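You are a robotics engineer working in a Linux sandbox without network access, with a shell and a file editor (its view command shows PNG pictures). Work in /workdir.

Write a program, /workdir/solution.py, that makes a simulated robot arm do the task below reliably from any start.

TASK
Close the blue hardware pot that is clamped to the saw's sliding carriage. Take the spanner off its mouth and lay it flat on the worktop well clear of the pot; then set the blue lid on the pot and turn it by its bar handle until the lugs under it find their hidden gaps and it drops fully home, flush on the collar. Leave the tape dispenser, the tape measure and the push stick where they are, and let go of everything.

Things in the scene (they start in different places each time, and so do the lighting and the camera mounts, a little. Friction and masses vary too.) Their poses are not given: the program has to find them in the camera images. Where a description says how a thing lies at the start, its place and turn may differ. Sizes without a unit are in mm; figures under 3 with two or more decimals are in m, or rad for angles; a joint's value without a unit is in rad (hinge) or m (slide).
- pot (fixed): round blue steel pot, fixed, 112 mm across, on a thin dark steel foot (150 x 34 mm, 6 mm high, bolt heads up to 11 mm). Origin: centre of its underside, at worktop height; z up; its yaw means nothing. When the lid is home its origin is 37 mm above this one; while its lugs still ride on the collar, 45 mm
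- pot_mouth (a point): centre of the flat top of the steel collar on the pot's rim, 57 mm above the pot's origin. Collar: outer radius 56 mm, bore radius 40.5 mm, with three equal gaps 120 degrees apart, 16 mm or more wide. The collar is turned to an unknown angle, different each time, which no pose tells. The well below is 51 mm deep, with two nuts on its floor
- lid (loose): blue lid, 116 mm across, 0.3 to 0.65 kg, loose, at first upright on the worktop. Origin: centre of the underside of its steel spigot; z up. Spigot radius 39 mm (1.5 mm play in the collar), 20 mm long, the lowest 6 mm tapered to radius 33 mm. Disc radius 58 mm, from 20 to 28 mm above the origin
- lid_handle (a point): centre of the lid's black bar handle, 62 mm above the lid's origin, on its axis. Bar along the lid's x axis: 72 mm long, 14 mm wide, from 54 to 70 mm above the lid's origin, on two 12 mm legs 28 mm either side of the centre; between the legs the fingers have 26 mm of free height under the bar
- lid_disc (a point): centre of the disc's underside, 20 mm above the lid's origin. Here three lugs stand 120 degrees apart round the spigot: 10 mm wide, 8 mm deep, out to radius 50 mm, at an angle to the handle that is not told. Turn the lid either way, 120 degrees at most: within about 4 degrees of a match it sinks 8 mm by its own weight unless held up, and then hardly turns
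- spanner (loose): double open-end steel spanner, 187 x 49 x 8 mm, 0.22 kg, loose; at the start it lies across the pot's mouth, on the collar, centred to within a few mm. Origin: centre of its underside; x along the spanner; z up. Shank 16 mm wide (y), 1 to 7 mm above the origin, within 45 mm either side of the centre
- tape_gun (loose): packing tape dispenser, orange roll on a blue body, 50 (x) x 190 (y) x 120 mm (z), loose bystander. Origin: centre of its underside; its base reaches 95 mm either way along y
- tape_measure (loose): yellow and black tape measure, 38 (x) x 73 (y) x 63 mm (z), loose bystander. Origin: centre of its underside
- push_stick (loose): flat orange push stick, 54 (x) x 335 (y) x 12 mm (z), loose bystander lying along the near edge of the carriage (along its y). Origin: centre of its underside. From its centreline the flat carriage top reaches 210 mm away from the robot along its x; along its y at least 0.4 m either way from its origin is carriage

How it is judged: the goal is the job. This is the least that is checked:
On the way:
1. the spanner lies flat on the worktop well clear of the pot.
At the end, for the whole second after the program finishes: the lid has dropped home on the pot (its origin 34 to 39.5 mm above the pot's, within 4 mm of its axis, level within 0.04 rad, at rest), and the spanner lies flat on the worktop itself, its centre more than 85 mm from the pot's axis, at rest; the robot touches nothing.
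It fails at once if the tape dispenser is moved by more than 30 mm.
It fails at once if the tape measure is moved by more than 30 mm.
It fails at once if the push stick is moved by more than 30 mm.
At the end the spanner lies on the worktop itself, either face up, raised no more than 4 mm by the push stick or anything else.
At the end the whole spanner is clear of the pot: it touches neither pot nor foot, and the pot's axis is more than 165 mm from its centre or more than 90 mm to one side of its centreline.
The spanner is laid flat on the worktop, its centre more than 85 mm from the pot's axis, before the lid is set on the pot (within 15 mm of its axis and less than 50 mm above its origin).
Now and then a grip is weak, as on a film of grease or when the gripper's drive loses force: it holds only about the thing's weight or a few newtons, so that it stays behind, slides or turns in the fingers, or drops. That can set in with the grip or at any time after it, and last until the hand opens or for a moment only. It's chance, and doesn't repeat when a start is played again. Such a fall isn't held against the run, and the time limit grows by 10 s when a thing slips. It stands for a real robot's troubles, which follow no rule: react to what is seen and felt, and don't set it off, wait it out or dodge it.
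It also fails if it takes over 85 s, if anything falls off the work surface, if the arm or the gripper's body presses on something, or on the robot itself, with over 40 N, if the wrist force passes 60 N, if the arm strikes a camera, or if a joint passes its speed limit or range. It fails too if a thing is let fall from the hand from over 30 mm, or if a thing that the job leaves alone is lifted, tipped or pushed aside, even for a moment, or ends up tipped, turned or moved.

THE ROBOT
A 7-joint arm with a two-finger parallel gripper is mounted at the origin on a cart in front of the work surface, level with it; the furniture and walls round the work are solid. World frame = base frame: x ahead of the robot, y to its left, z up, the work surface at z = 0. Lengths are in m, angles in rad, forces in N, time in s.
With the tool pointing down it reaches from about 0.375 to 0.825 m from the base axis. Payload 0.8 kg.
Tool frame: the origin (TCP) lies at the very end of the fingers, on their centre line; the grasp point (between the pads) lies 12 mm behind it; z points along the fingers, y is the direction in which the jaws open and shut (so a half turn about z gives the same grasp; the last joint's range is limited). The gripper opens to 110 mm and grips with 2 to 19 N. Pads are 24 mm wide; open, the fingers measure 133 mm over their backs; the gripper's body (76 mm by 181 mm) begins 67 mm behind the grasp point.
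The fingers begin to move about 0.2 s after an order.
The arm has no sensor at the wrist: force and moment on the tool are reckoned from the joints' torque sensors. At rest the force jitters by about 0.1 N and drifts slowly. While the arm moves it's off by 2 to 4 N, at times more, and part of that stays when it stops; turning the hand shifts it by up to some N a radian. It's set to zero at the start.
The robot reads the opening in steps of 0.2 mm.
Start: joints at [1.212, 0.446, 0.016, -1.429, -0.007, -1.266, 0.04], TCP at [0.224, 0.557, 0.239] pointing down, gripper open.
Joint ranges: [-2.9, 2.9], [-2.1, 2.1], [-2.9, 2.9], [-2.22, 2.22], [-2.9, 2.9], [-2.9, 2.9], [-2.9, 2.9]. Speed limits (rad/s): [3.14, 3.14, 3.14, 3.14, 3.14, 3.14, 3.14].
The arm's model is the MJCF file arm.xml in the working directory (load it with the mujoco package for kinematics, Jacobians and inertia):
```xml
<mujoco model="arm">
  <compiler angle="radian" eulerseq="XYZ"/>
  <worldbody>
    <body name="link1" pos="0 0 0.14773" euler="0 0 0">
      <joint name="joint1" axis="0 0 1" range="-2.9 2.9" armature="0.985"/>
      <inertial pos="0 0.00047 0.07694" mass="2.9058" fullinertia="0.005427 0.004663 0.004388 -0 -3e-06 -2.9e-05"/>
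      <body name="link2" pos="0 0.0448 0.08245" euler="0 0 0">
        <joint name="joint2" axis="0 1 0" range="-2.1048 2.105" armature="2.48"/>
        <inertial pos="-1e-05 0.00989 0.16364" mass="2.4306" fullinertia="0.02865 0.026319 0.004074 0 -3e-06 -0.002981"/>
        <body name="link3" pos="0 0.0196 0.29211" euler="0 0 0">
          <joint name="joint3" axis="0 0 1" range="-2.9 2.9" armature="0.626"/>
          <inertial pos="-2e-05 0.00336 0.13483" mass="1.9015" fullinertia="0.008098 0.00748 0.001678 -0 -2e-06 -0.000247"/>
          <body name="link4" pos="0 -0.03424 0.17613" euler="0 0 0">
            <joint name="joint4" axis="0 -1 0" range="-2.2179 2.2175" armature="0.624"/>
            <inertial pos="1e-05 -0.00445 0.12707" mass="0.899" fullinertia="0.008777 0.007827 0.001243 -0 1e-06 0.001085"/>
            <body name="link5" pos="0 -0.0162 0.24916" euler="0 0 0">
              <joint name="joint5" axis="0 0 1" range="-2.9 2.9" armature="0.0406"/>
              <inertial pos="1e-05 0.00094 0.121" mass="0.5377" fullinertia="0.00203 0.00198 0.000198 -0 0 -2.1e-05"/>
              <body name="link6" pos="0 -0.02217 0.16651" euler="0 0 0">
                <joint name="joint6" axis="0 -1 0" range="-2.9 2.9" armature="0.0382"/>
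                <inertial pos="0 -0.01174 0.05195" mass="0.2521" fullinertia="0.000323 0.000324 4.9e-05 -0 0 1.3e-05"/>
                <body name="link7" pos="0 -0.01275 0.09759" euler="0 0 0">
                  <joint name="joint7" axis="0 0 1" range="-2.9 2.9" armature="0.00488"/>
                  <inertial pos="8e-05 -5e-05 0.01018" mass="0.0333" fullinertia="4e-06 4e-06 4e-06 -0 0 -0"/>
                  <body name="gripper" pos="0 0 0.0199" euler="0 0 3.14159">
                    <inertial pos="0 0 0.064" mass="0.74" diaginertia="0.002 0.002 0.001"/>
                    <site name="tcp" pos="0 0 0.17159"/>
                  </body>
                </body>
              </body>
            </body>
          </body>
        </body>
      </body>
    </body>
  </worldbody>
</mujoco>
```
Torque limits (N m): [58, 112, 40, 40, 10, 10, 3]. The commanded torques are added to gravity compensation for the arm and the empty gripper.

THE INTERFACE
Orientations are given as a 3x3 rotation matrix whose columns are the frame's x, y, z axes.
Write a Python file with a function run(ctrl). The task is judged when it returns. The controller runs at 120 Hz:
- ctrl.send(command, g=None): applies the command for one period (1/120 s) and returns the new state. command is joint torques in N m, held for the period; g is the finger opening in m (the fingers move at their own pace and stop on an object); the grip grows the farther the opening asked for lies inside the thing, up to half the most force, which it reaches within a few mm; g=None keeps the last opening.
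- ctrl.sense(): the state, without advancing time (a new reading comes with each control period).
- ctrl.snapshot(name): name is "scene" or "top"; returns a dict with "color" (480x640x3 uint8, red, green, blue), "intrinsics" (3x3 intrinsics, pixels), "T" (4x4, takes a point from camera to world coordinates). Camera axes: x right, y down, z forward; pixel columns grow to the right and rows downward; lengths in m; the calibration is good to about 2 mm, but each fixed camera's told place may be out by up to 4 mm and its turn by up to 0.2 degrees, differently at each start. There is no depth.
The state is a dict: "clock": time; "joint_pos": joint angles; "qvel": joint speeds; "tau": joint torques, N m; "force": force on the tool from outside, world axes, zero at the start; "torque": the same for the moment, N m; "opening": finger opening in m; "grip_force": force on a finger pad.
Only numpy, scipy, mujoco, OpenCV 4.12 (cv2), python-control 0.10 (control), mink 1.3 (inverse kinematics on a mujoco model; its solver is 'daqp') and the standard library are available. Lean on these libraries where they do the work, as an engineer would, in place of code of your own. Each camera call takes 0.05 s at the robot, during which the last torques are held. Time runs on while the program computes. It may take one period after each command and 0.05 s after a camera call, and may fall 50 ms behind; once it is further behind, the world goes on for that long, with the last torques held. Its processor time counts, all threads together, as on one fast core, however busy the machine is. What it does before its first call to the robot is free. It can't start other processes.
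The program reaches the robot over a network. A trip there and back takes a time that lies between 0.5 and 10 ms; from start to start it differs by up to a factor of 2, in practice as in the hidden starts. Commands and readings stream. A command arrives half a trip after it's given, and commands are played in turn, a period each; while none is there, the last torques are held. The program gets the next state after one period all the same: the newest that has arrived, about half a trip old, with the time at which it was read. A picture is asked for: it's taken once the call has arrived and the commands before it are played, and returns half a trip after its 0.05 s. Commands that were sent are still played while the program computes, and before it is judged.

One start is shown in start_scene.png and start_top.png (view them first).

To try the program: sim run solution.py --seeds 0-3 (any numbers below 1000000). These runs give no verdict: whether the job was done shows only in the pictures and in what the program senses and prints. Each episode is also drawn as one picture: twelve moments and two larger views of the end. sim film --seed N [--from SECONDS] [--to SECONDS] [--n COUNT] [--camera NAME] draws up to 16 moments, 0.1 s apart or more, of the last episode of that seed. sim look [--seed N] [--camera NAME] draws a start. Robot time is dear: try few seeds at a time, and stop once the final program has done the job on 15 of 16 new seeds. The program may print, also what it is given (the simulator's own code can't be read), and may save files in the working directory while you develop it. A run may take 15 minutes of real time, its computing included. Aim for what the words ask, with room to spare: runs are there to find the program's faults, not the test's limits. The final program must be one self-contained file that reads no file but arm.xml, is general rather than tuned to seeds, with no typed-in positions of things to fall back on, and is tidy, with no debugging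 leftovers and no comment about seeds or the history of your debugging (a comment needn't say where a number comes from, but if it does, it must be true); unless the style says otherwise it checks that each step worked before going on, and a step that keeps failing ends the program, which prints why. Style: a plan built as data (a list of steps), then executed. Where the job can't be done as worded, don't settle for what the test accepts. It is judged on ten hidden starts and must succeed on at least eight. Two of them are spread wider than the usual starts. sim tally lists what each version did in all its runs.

View /workdir/start_scene.png

View /workdir/start_top.png

```bash
cd /workdir; ls -la; cat arm.xml; sim --help; which python python3; nproc
```

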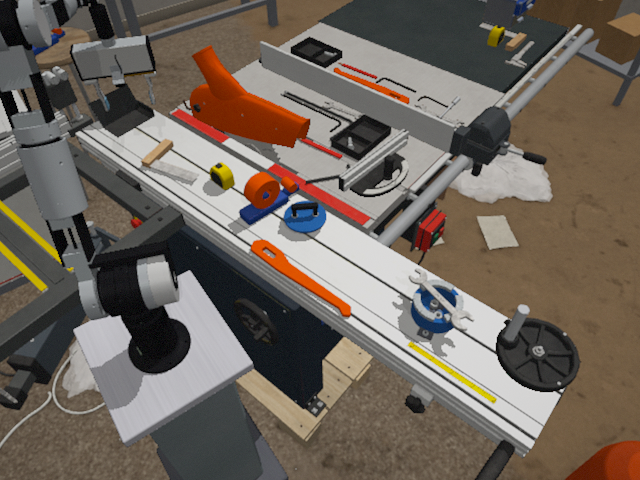

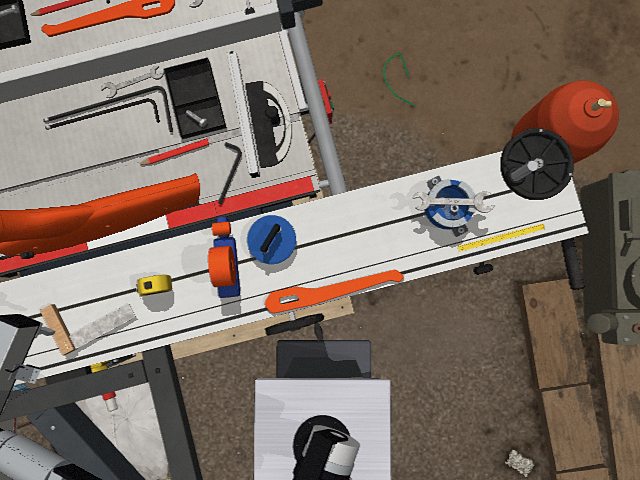

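```text
total 1080
drwxr-xr-x  3 agent agent   4096 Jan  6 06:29 .
drwxr-xr-x 23 root  root    4096 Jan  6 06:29 ..
-rw-r--r--  1 agent agent   2380 Jan  1  1970 arm.xml
drwxr-xr-x  2 agent agent   4096 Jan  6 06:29 pics
-rw-r--r--  1 agent agent 531660 Jan  1  1970 start_scene.png
-rw-r--r--  1 agent agent 554475 Jan  1  1970 start_top.png
<mujoco model="arm">
  <compiler angle="radian" eulerseq="XYZ"/>
  <worldbody>
    <body name="link1" pos="0 0 0.14773" euler="0 0 0">
      <joint name="joint1" axis="0 0 1" range="-2.9 2.9" armature="0.985"/>
      <inertial pos="0 0.00047 0.07694" mass="2.9058" fullinertia="0.005427 0.004663 0.004388 -0 -3e-06 -2.9e-05"/>
      <body name="link2" pos="0 0.0448 0.08245" euler="0 0 0">
        <joint name="joint2" axis="0 1 0" range="-2.1048 2.105" armature="2.48"/>
        <inertial pos="-1e-05 0.00989 0.16364" mass="2.4306" fullinertia="0.02865 0.026319 0.004074 0 -3e-06 -0.002981"/>
        <body name="link3" pos="0 0.0196 0.29211" euler="0 0 0">
          <joint name="joint3" axis="0 0 1" range="-2.9 2.9" armature="0.626"/>
          <inertial pos="-2e-05 0.00336 0.13483" mass="1.9015" fullinertia="0.008098 0.00748 0.001678 -0 -2e-06 -0.000247"/>
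          <body name="link4" pos="0 -0.03424 0.17613" euler="0 0 0">
            <joint name="joint4" axis="0 -1 0" range="-2.2179 2.2175" armature="0.624"/>
            <inertial pos="1e-05 -0.00445 0.12707" mass="0.899" fullinertia="0.008777 0.007827 0.001243 -0 1e-06 0.001085"/>
            <body name="link5" pos="0 -0.0162 0.24916" euler="0 0 0">
              <joint name="joint5" axis="0 0 1" range="-2.9 2.9" armature="0.0406"/>
              <inertial pos="1e-05 0.00094 0.121" mass="0.5377" fullinertia="0.00203 0.00198 0.000198 -0 0 -2.1e-05"/>
              <body name="link6" pos="0 -0.02217 0.16651" euler="0 0 0">
                <joint name="joint6" axis="0 -1 0" range="-2.9 2.9" armature="0.0382"/>
                <inertial pos="0 -0.01174 0.05195" mass="0.2521" fullinertia="0.000323 0.000324 4.9e-05 -0 0 1.3e-05"/>
                <body name="link7" pos="0 -0.01275 0.09759" euler="0 0 0">
                  <joint name="joint7" axis="0 0 1" range="-2.9 2.9" armature="0.00488"/>
                  <inertial pos="8e-05 -5e-05 0.01018" mass="0.0333" fullinertia="4e-06 4e-06 4e-06 -0 0 -0"/>
                  <body name="gripper" pos="0 0 0.0199" euler="0 0 3.14159">
                    <inertial pos="0 0 0.064" mass="0.74" diaginertia="0.002 0.002 0.001"/>
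                    <site name="tcp" pos="0 0 0.17159"/>
                  </body>
                </body>
              </body>
            </body>
          </body>
        </body>
      </body>
    </body>
  </worldbody>
</mujoco>usage: sim [-h] {run,look,film,tally} ...

positional arguments:
  {run,look,film,tally}

options:
  -h, --help            show this help message and exit
/bin/python
/bin/python3
4
```

```bash
cd /workdir; sim run --help; sim look --help; sim film --help; sim tally; ls pics; sim look --seed 1; ls pics; python -c "import matplotlib; print(matplotlib.__version__)"; python --version
```

```text
usage: sim run [-h] [--seeds SEEDS] [--film] program

positional arguments:
  program

options:
  -h, --help     show this help message and exit
  --seeds SEEDS
  --film
usage: sim look [-h] [--seed SEED] [--camera CAMERA]

options:
  -h, --help       show this help message and exit
  --seed SEED
  --camera CAMERA
usage: sim film [-h] [--seed SEED] [--from START] [--to STOP] [--n N]
                [--camera CAMERA]

options:
  -h, --help       show this help message and exit
  --seed SEED
  --from START
  --to STOP
  --n N
  --camera CAMERA
no runs yet
picture: /workdir/pics/look_1.png
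look_1.png
3.11.2
Python 3.13.15
```

View /workdir/pics/look_1.png

```bash
cd /workdir; mkdir -p dev data; cat > dev/cap.py <<'E'
import numpy as np, pickle, time, os
def run(ctrl):
    s=ctrl.sense()
    d={n:ctrl.snapshot(n) for n in("top","scene")}
    d['s']=s
    k=len([f for f in os.listdir('/workdir/data') if f.startswith('cap')])
    pickle.dump(d,open(f'/workdir/data/cap_{time.time_ns()}.pkl','wb'))
    print(s)
    for n in("top","scene"): print(d[n]['intrinsics'],d[n]['T'])
E
time sim run dev/cap.py --seeds 0-3; ls data pics
```

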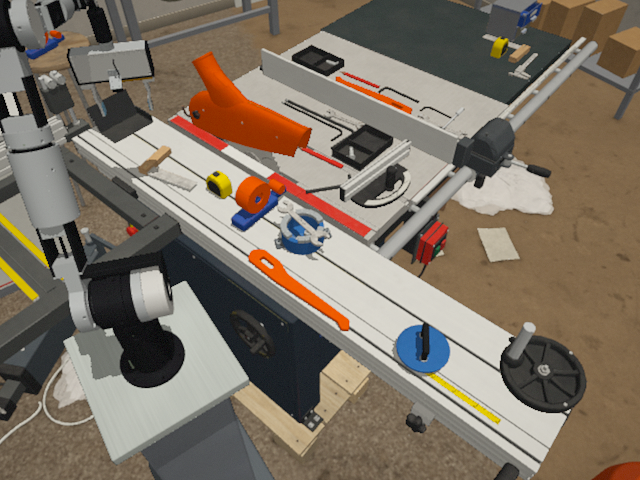

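```text
seed 0: ran (1.41 s)
  peaks (forces smoothed over 0.04 s; joint_speed as a share of its limit): {'wrist_N': 0.03, 'joint_speed': 0.0}
  printed:
    {'clock': 0.0, 'joint_pos': array([ 1.21218018,  0.44682179,  0.01570971, -1.43007361, -0.00682376,
           -1.26625094,  0.04044178]), 'qvel': array([-9.08319466e-04, -3.76568276e-04, -7.48615166e-04, -2.84478910e-05,
            4.25153213e-04,  1.38865314e-03,  1.38276752e-04]), 'tau': array([-2.84233856e-02, -1.69617560e+01, -5.46058510e-01,  6.91751555e+00,
           -3.32946179e-01, -9.83719509e-03,  2.74035620e-02]), 'force': array([0., 0., 0.]), 'torque': array([-0.00152784, -0.00098826, -0.00229811]), 'grip_force': 0.0, 'opening': 0.109926}
    [[578.38325461   0.         323.78051314]
     [  0.         578.38325461 248.46379693]
     [  0.           0.           1.        ]] [[ 0.0041047  -0.99743576  0.07144962  0.35866958]
     [-0.99999006 -0.00421843 -0.001441    0.0310474 ]
     [ 0.00173871 -0.071443   -0.99744317  1.37827804]
     [ 0.          0.          0.          1.        ]]
    [[507.87245511   0.         320.01600161]
     [  0.         507.87245511 241.95092335]
     [  0.           0.           1.        ]] [[ 0.81974782 -0.4432451   0.36269448 -0.02088981]
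     [-0.57231901 -0.61014292  0.54788372 -0.6744276 ]
     [-0.0215513  -0.65670343 -0.75384093  0.99446238]
     [ 0.          0.          0.          1.        ]]
seed 1: ran (1.41 s)
  peaks (forces smoothed over 0.04 s; joint_speed as a share of its limit): {'wrist_N': 0.03, 'joint_speed': 0.0}
  printed:
    {'clock': 0.0, 'joint_pos': array([ 1.21220711,  0.44684647,  0.01567216, -1.43010041, -0.00681616,
           -1.26617972,  0.04038856]), 'qvel': array([-7.76368795e-04, -4.14608153e-05,  9.72937617e-04,  7.52165809e-04,
            5.38420559e-04,  7.03726137e-04,  3.96792168e-04]), 'tau': array([-2.44263923e-02, -1.69320146e+01, -5.31760723e-01,  6.95291939e+00,
           -3.06452894e-01,  1.58559624e-03,  2.69378913e-02]), 'force': array([0., 0., 0.]), 'torque': array([ 0.0022678 , -0.00518863,  0.00153511]), 'grip_force': 0.0, 'opening': 0.109926}
    [[578.38325461   0.         323.78051314]
     [  0.         578.38325461 248.46379693]
     [  0.           0.           1.        ]] [[-0.01937499 -0.998721    0.04670093  0.36091937]
     [-0.9997881   0.01902846 -0.0078534   0.01960184]
     [ 0.00695471 -0.04684319 -0.99887804  1.37538228]
     [ 0.          0.          0.          1.        ]]
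    [[507.87245511   0.         320.01600161]
     [  0.         507.87245511 241.95092335]
     [  0.           0.           1.        ]] [[ 0.822386   -0.42724543  0.37568951 -0.00558394]
     [-0.5689263  -0.61521833  0.54573737 -0.65662696]
     [-0.00203272 -0.66254641 -0.7490181   0.99904695]
     [ 0.          0.          0.          1.        ]]
seed 2: ran (1.41 s)
  peaks (forces smoothed over 0.04 s; joint_speed as a share of its limit): {'wrist_N': 0.03, 'joint_speed': 0.0}
  printed:
    {'clock': 0.0, 'joint_pos': array([ 1.21224335,  0.44684739,  0.01568948, -1.43007612, -0.00684545,
           -1.26615812,  0.04040651]), 'qvel': array([ 0.00055651,  0.00031856,  0.00053944, -0.00068628,  0.00042703,
            0.00024331,  0.00011786]), 'tau': array([-2.89599323e-02, -1.69593139e+01, -5.76211636e-01,  6.91719114e+00,
           -3.24798198e-01, -7.81868683e-03, -4.76649257e-03]), 'force': array([0., 0., 0.]), 'torque': array([ 0.00057114,  0.00297967, -0.00162284]), 'grip_force': 0.0, 'opening': 0.109926}
    [[578.38325461   0.         323.78051314]
     [  0.         578.38325461 248.46379693]
     [  0.           0.           1.        ]] [[-0.02908981 -0.99727201  0.06784041  0.34543801]
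     [-0.99956727  0.02931887  0.00238307  0.01303373]
     [-0.00436557 -0.06774174 -0.99769334  1.40201675]
     [ 0.          0.          0.          1.        ]]
    [[507.87245511   0.         320.01600161]
     [  0.         507.87245511 241.95092335]
     [  0.           0.           1.        ]] [[ 0.8282583  -0.42151857  0.36920222 -0.02491387]
     [-0.56033633 -0.62701005  0.54118536 -0.67633903]
     [ 0.00337383 -0.65511869 -0.75551845  1.00503748]
     [ 0.          0.          0.          1.        ]]
seed 3: ran (1.47 s, 0.06 s of it while the program computed)
  peaks (forces smoothed over 0.04 s; joint_speed as a share of its limit): {'wrist_N': 0.03, 'joint_speed': 0.0}
  printed:
    {'clock': 0.0, 'joint_pos': array([ 1.21221723,  0.44684254,  0.01566258, -1.43007918, -0.00677992,
           -1.26619391,  0.040415  ]), 'qvel': array([ 8.55045135e-05,  4.96649421e-04, -1.79383942e-04, -4.76188909e-04,
           -1.01362558e-05, -5.30233213e-04,  1.92590346e-07]), 'tau': array([ 1.23536754e-03, -1.69466133e+01, -5.60683965e-01,  6.89002970e+00,
           -3.25571421e-01,  9.44398324e-03,  3.31450541e-02]), 'force': array([0., 0., 0.]), 'torque': array([-0.00150932, -0.00209823, -0.00320856]), 'grip_force': 0.0, 'opening': 0.109926}
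    [[578.38325461   0.         323.78051314]
     [  0.         578.38325461 248.46379693]
     [  0.           0.           1.        ]] [[-0.01258794 -0.99843113  0.05456032  0.36092104]
     [-0.99991136  0.01280573  0.00364386  0.0124831 ]
     [-0.00433682 -0.05450962 -0.99850383  1.39735558]
     [ 0.          0.          0.          1.        ]]
    [[507.87245511   0.         320.01600161]
     [  0.         507.87245511 241.95092335]
     [  0.           0.           1.        ]] [[ 0.84678705 -0.38852701  0.36331591 -0.01601166]
     [-0.53162026 -0.64151851  0.55302251 -0.66511459]
     [ 0.0182097  -0.6614384  -0.7497784   1.00915671]
     [ 0.          0.          0.          1.        ]]
4 run
data:
cap_1799217009865951617.pkl
cap_1799217011465400655.pkl
cap_1799217011872542645.pkl
cap_1799217012106434291.pkl

pics:
look_1.png

real	0m14.739s
user	0m0.040s
sys	0m0.000s
```

```bash
cd /workdir; sed -i '/print/d' dev/cap.py; sim run dev/cap.py --seeds 4-23 | grep -c ran; cat > dev/common.py <<'E'
import pickle,glob,numpy as np,cv2
def load():
    return [pickle.load(open(f,'rb')) for f in sorted(glob.glob('/workdir/data/cap_*.pkl'))]
def ortho(c,z,x0,x1,y0,y1,res):
    xs=np.arange(x1,x0,-res); ys=np.arange(y1,y0,-res)
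    X,Y=np.meshgrid(xs,ys,indexing='ij')
    P=np.stack([X,Y,np.full_like(X,z)],-1)
    T=c['T'];K=c['intrinsics']
    p=(P-T[:3,3])@T[:3,:3]
    u=K[0,0]*p[...,0]/p[...,2]+K[0,2]; v=K[1,1]*p[...,1]/p[...,2]+K[1,2]
    return cv2.remap(c['color'],u.astype('f4'),v.astype('f4'),cv2.INTER_CUBIC)
def save(n,im): cv2.imwrite('/workdir/pics/'+n,im[...,::-1])
E
cd dev; python -c "
from common import *
D=load()
for k in range(2):
    ims=[ortho(d['top'],0,0.25,0.8,-0.65,0.6,0.002) for d in D[12*k:12*k+12]]
    save(f'm{k}.png',np.vstack([np.hstack(ims[i:i+3]) for i in range(0,12,3)]))
"
```

View /workdir/pics/m0.png

View /workdir/pics/m1.png

```text
20
```

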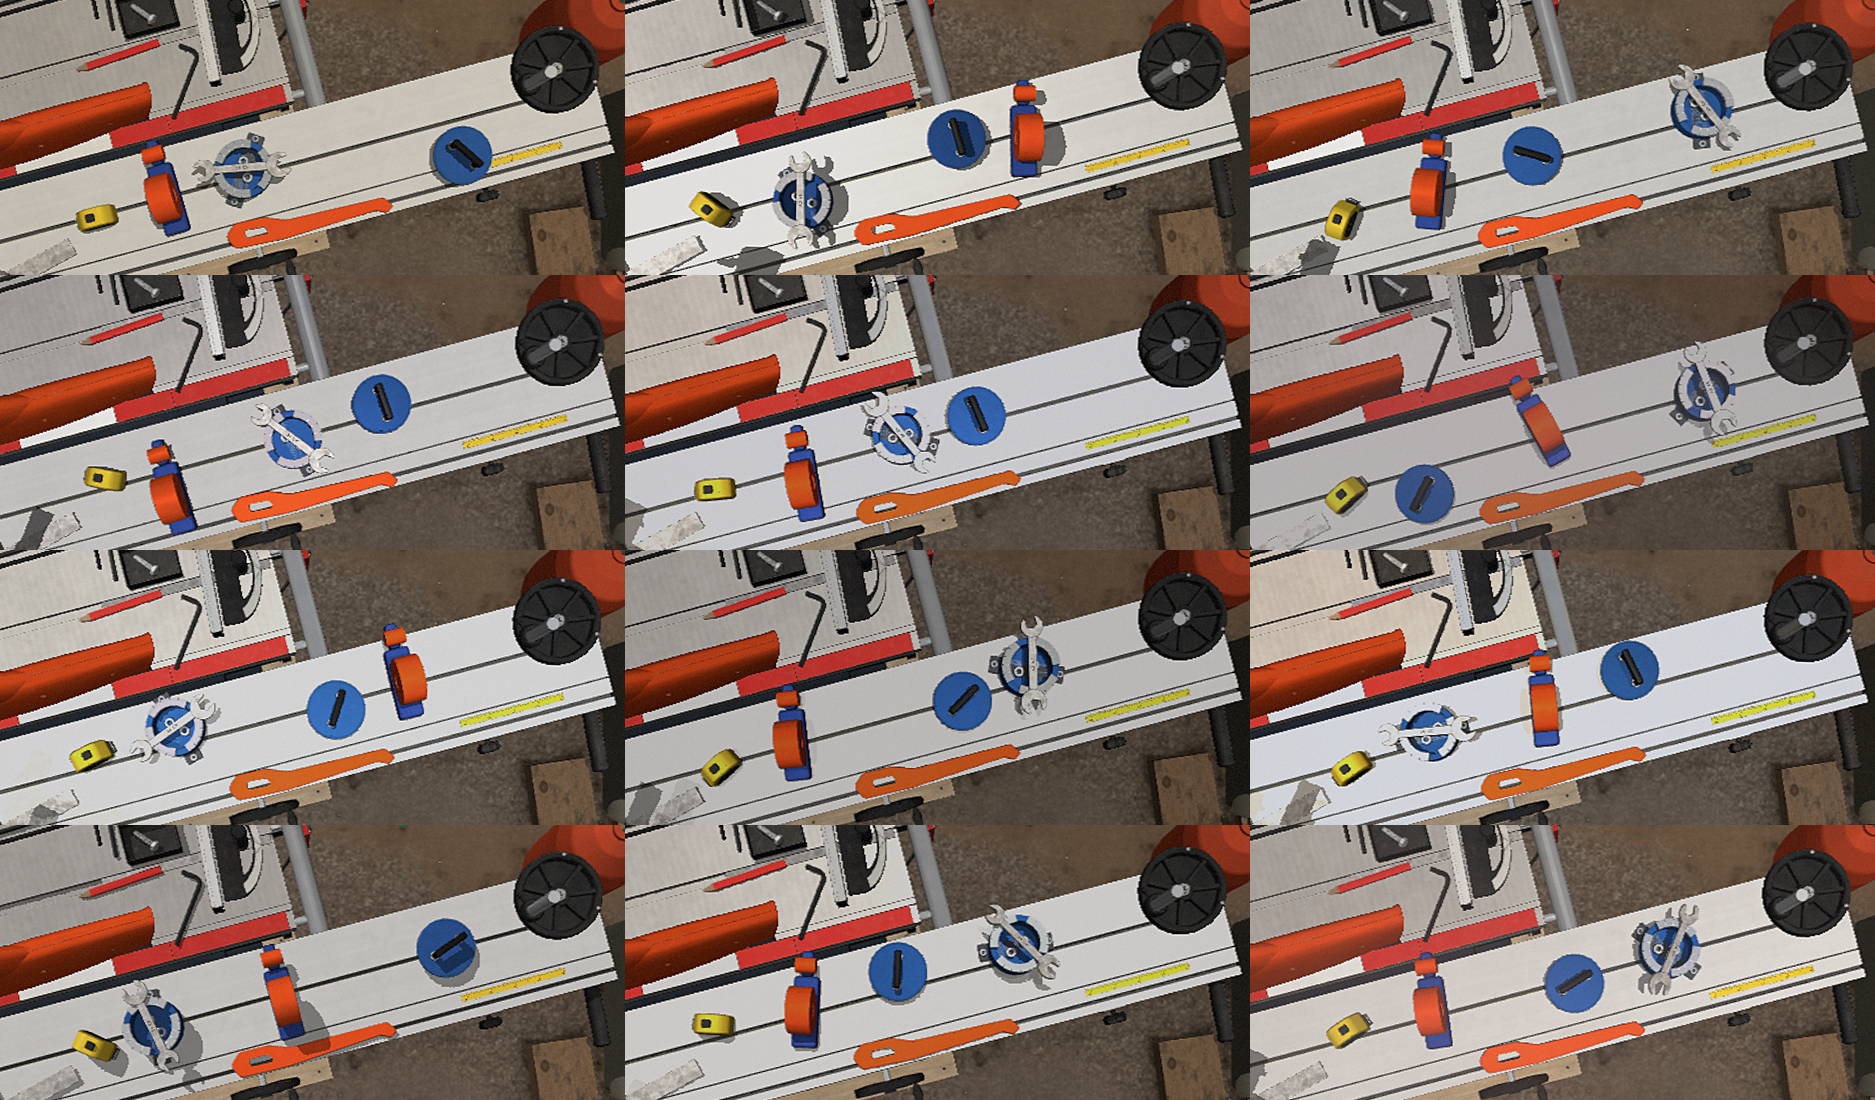

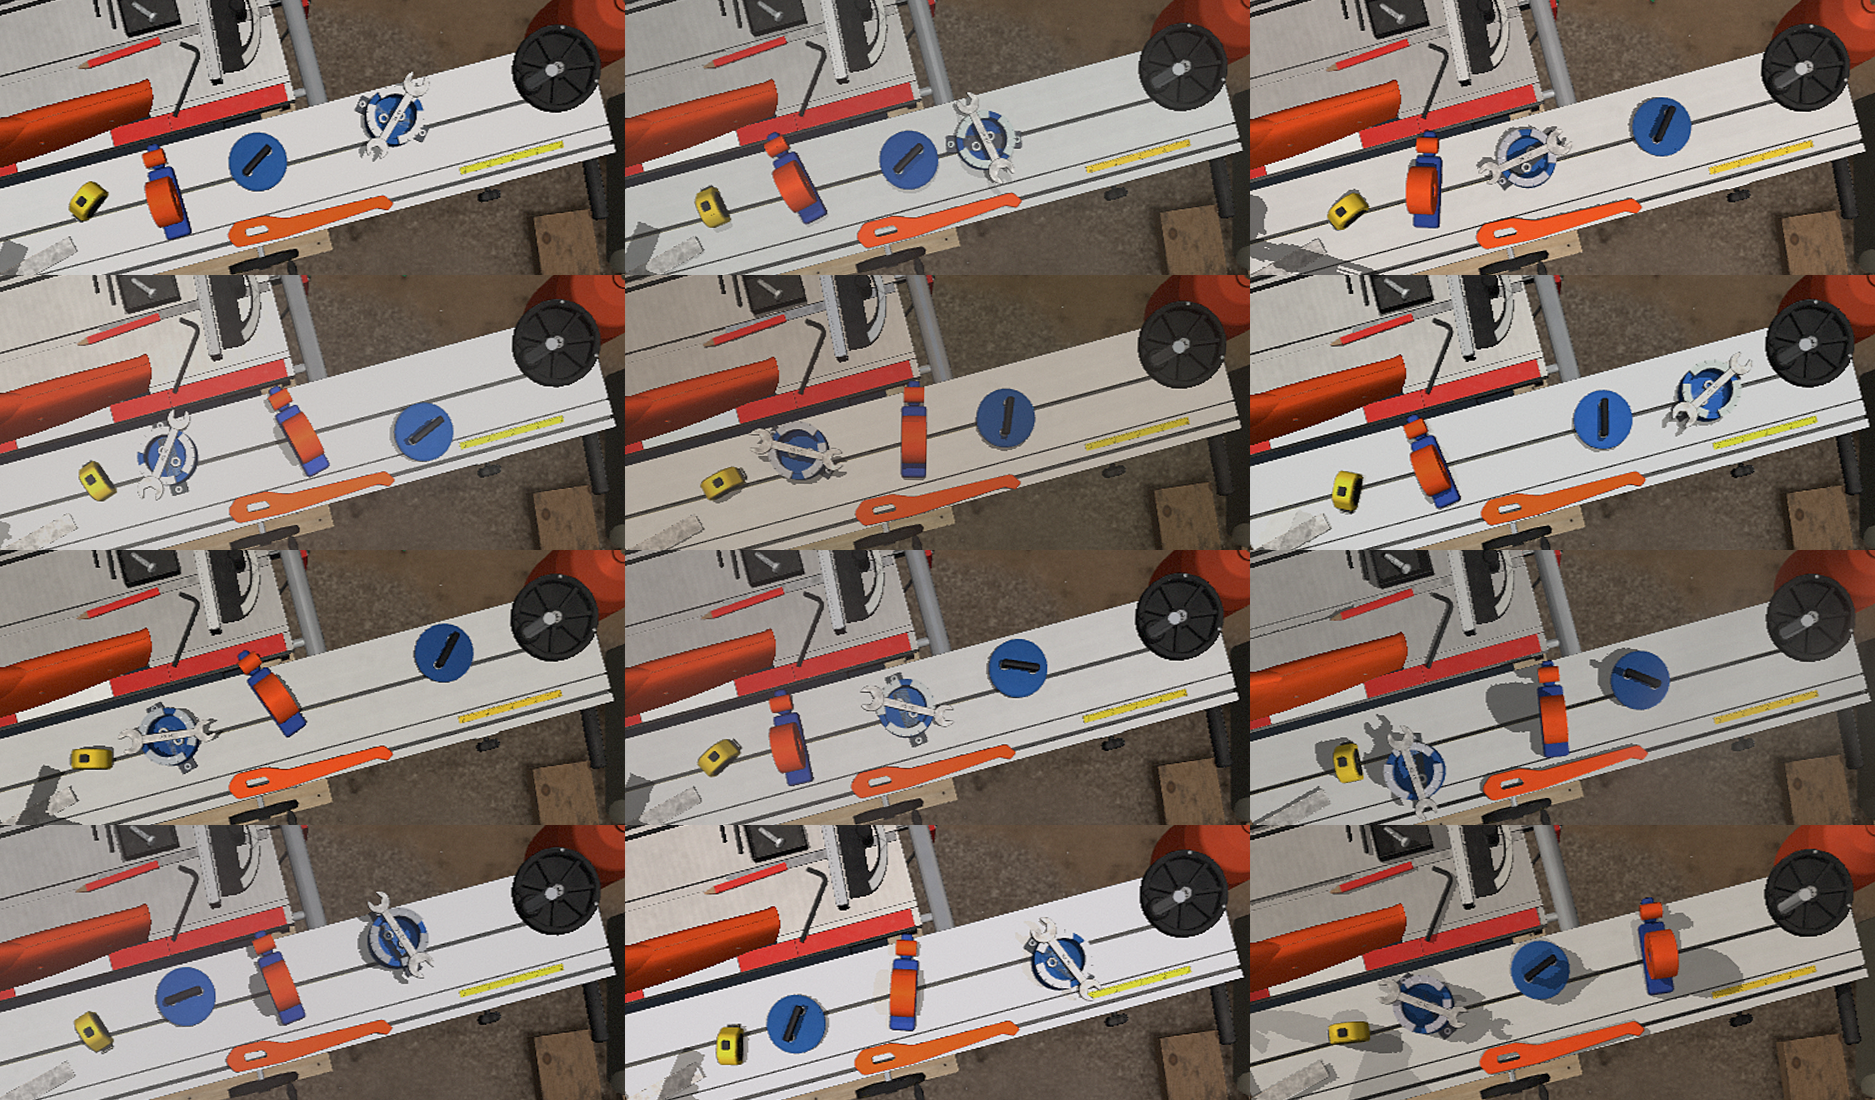

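```bash
cd /workdir/dev; cat > z.py <<'E'
from common import *
D=load()
# rough px in mosaics
pots={0:(243,172),1:(803-625,200),5:(1703-1250,392-275),6:(175,727-550),20:(1415-1250,770-550),22:(1060-625,960-825)}
lids={0:(463,155),1:(957-625,140),5:(1425-1250,493-275),6:(335,708-550),20:(1640-1250,680-550),22:(795-625,1023-825)}
rows=[]
for src,z in((pots,0.057),(lids,0.028)):
  for cam in('top','scene'):
    r=[]
    for k,(u,v) in src.items():
        x=0.8-v*.002;y=0.6-u*.002
        C=D[k]['top']['T'][:3,3]; p=np.array([x,y,0]); p=p+(C-p)*z/C[2]
        r.append(ortho(D[k][cam],z,p[0]-.11,p[0]+.11,p[1]-.11,p[1]+.11,0.0007)[:314,:314])
    rows.append(np.hstack(r))
save('z.png',np.vstack(rows))
E
python z.py
```

View /workdir/pics/z.png

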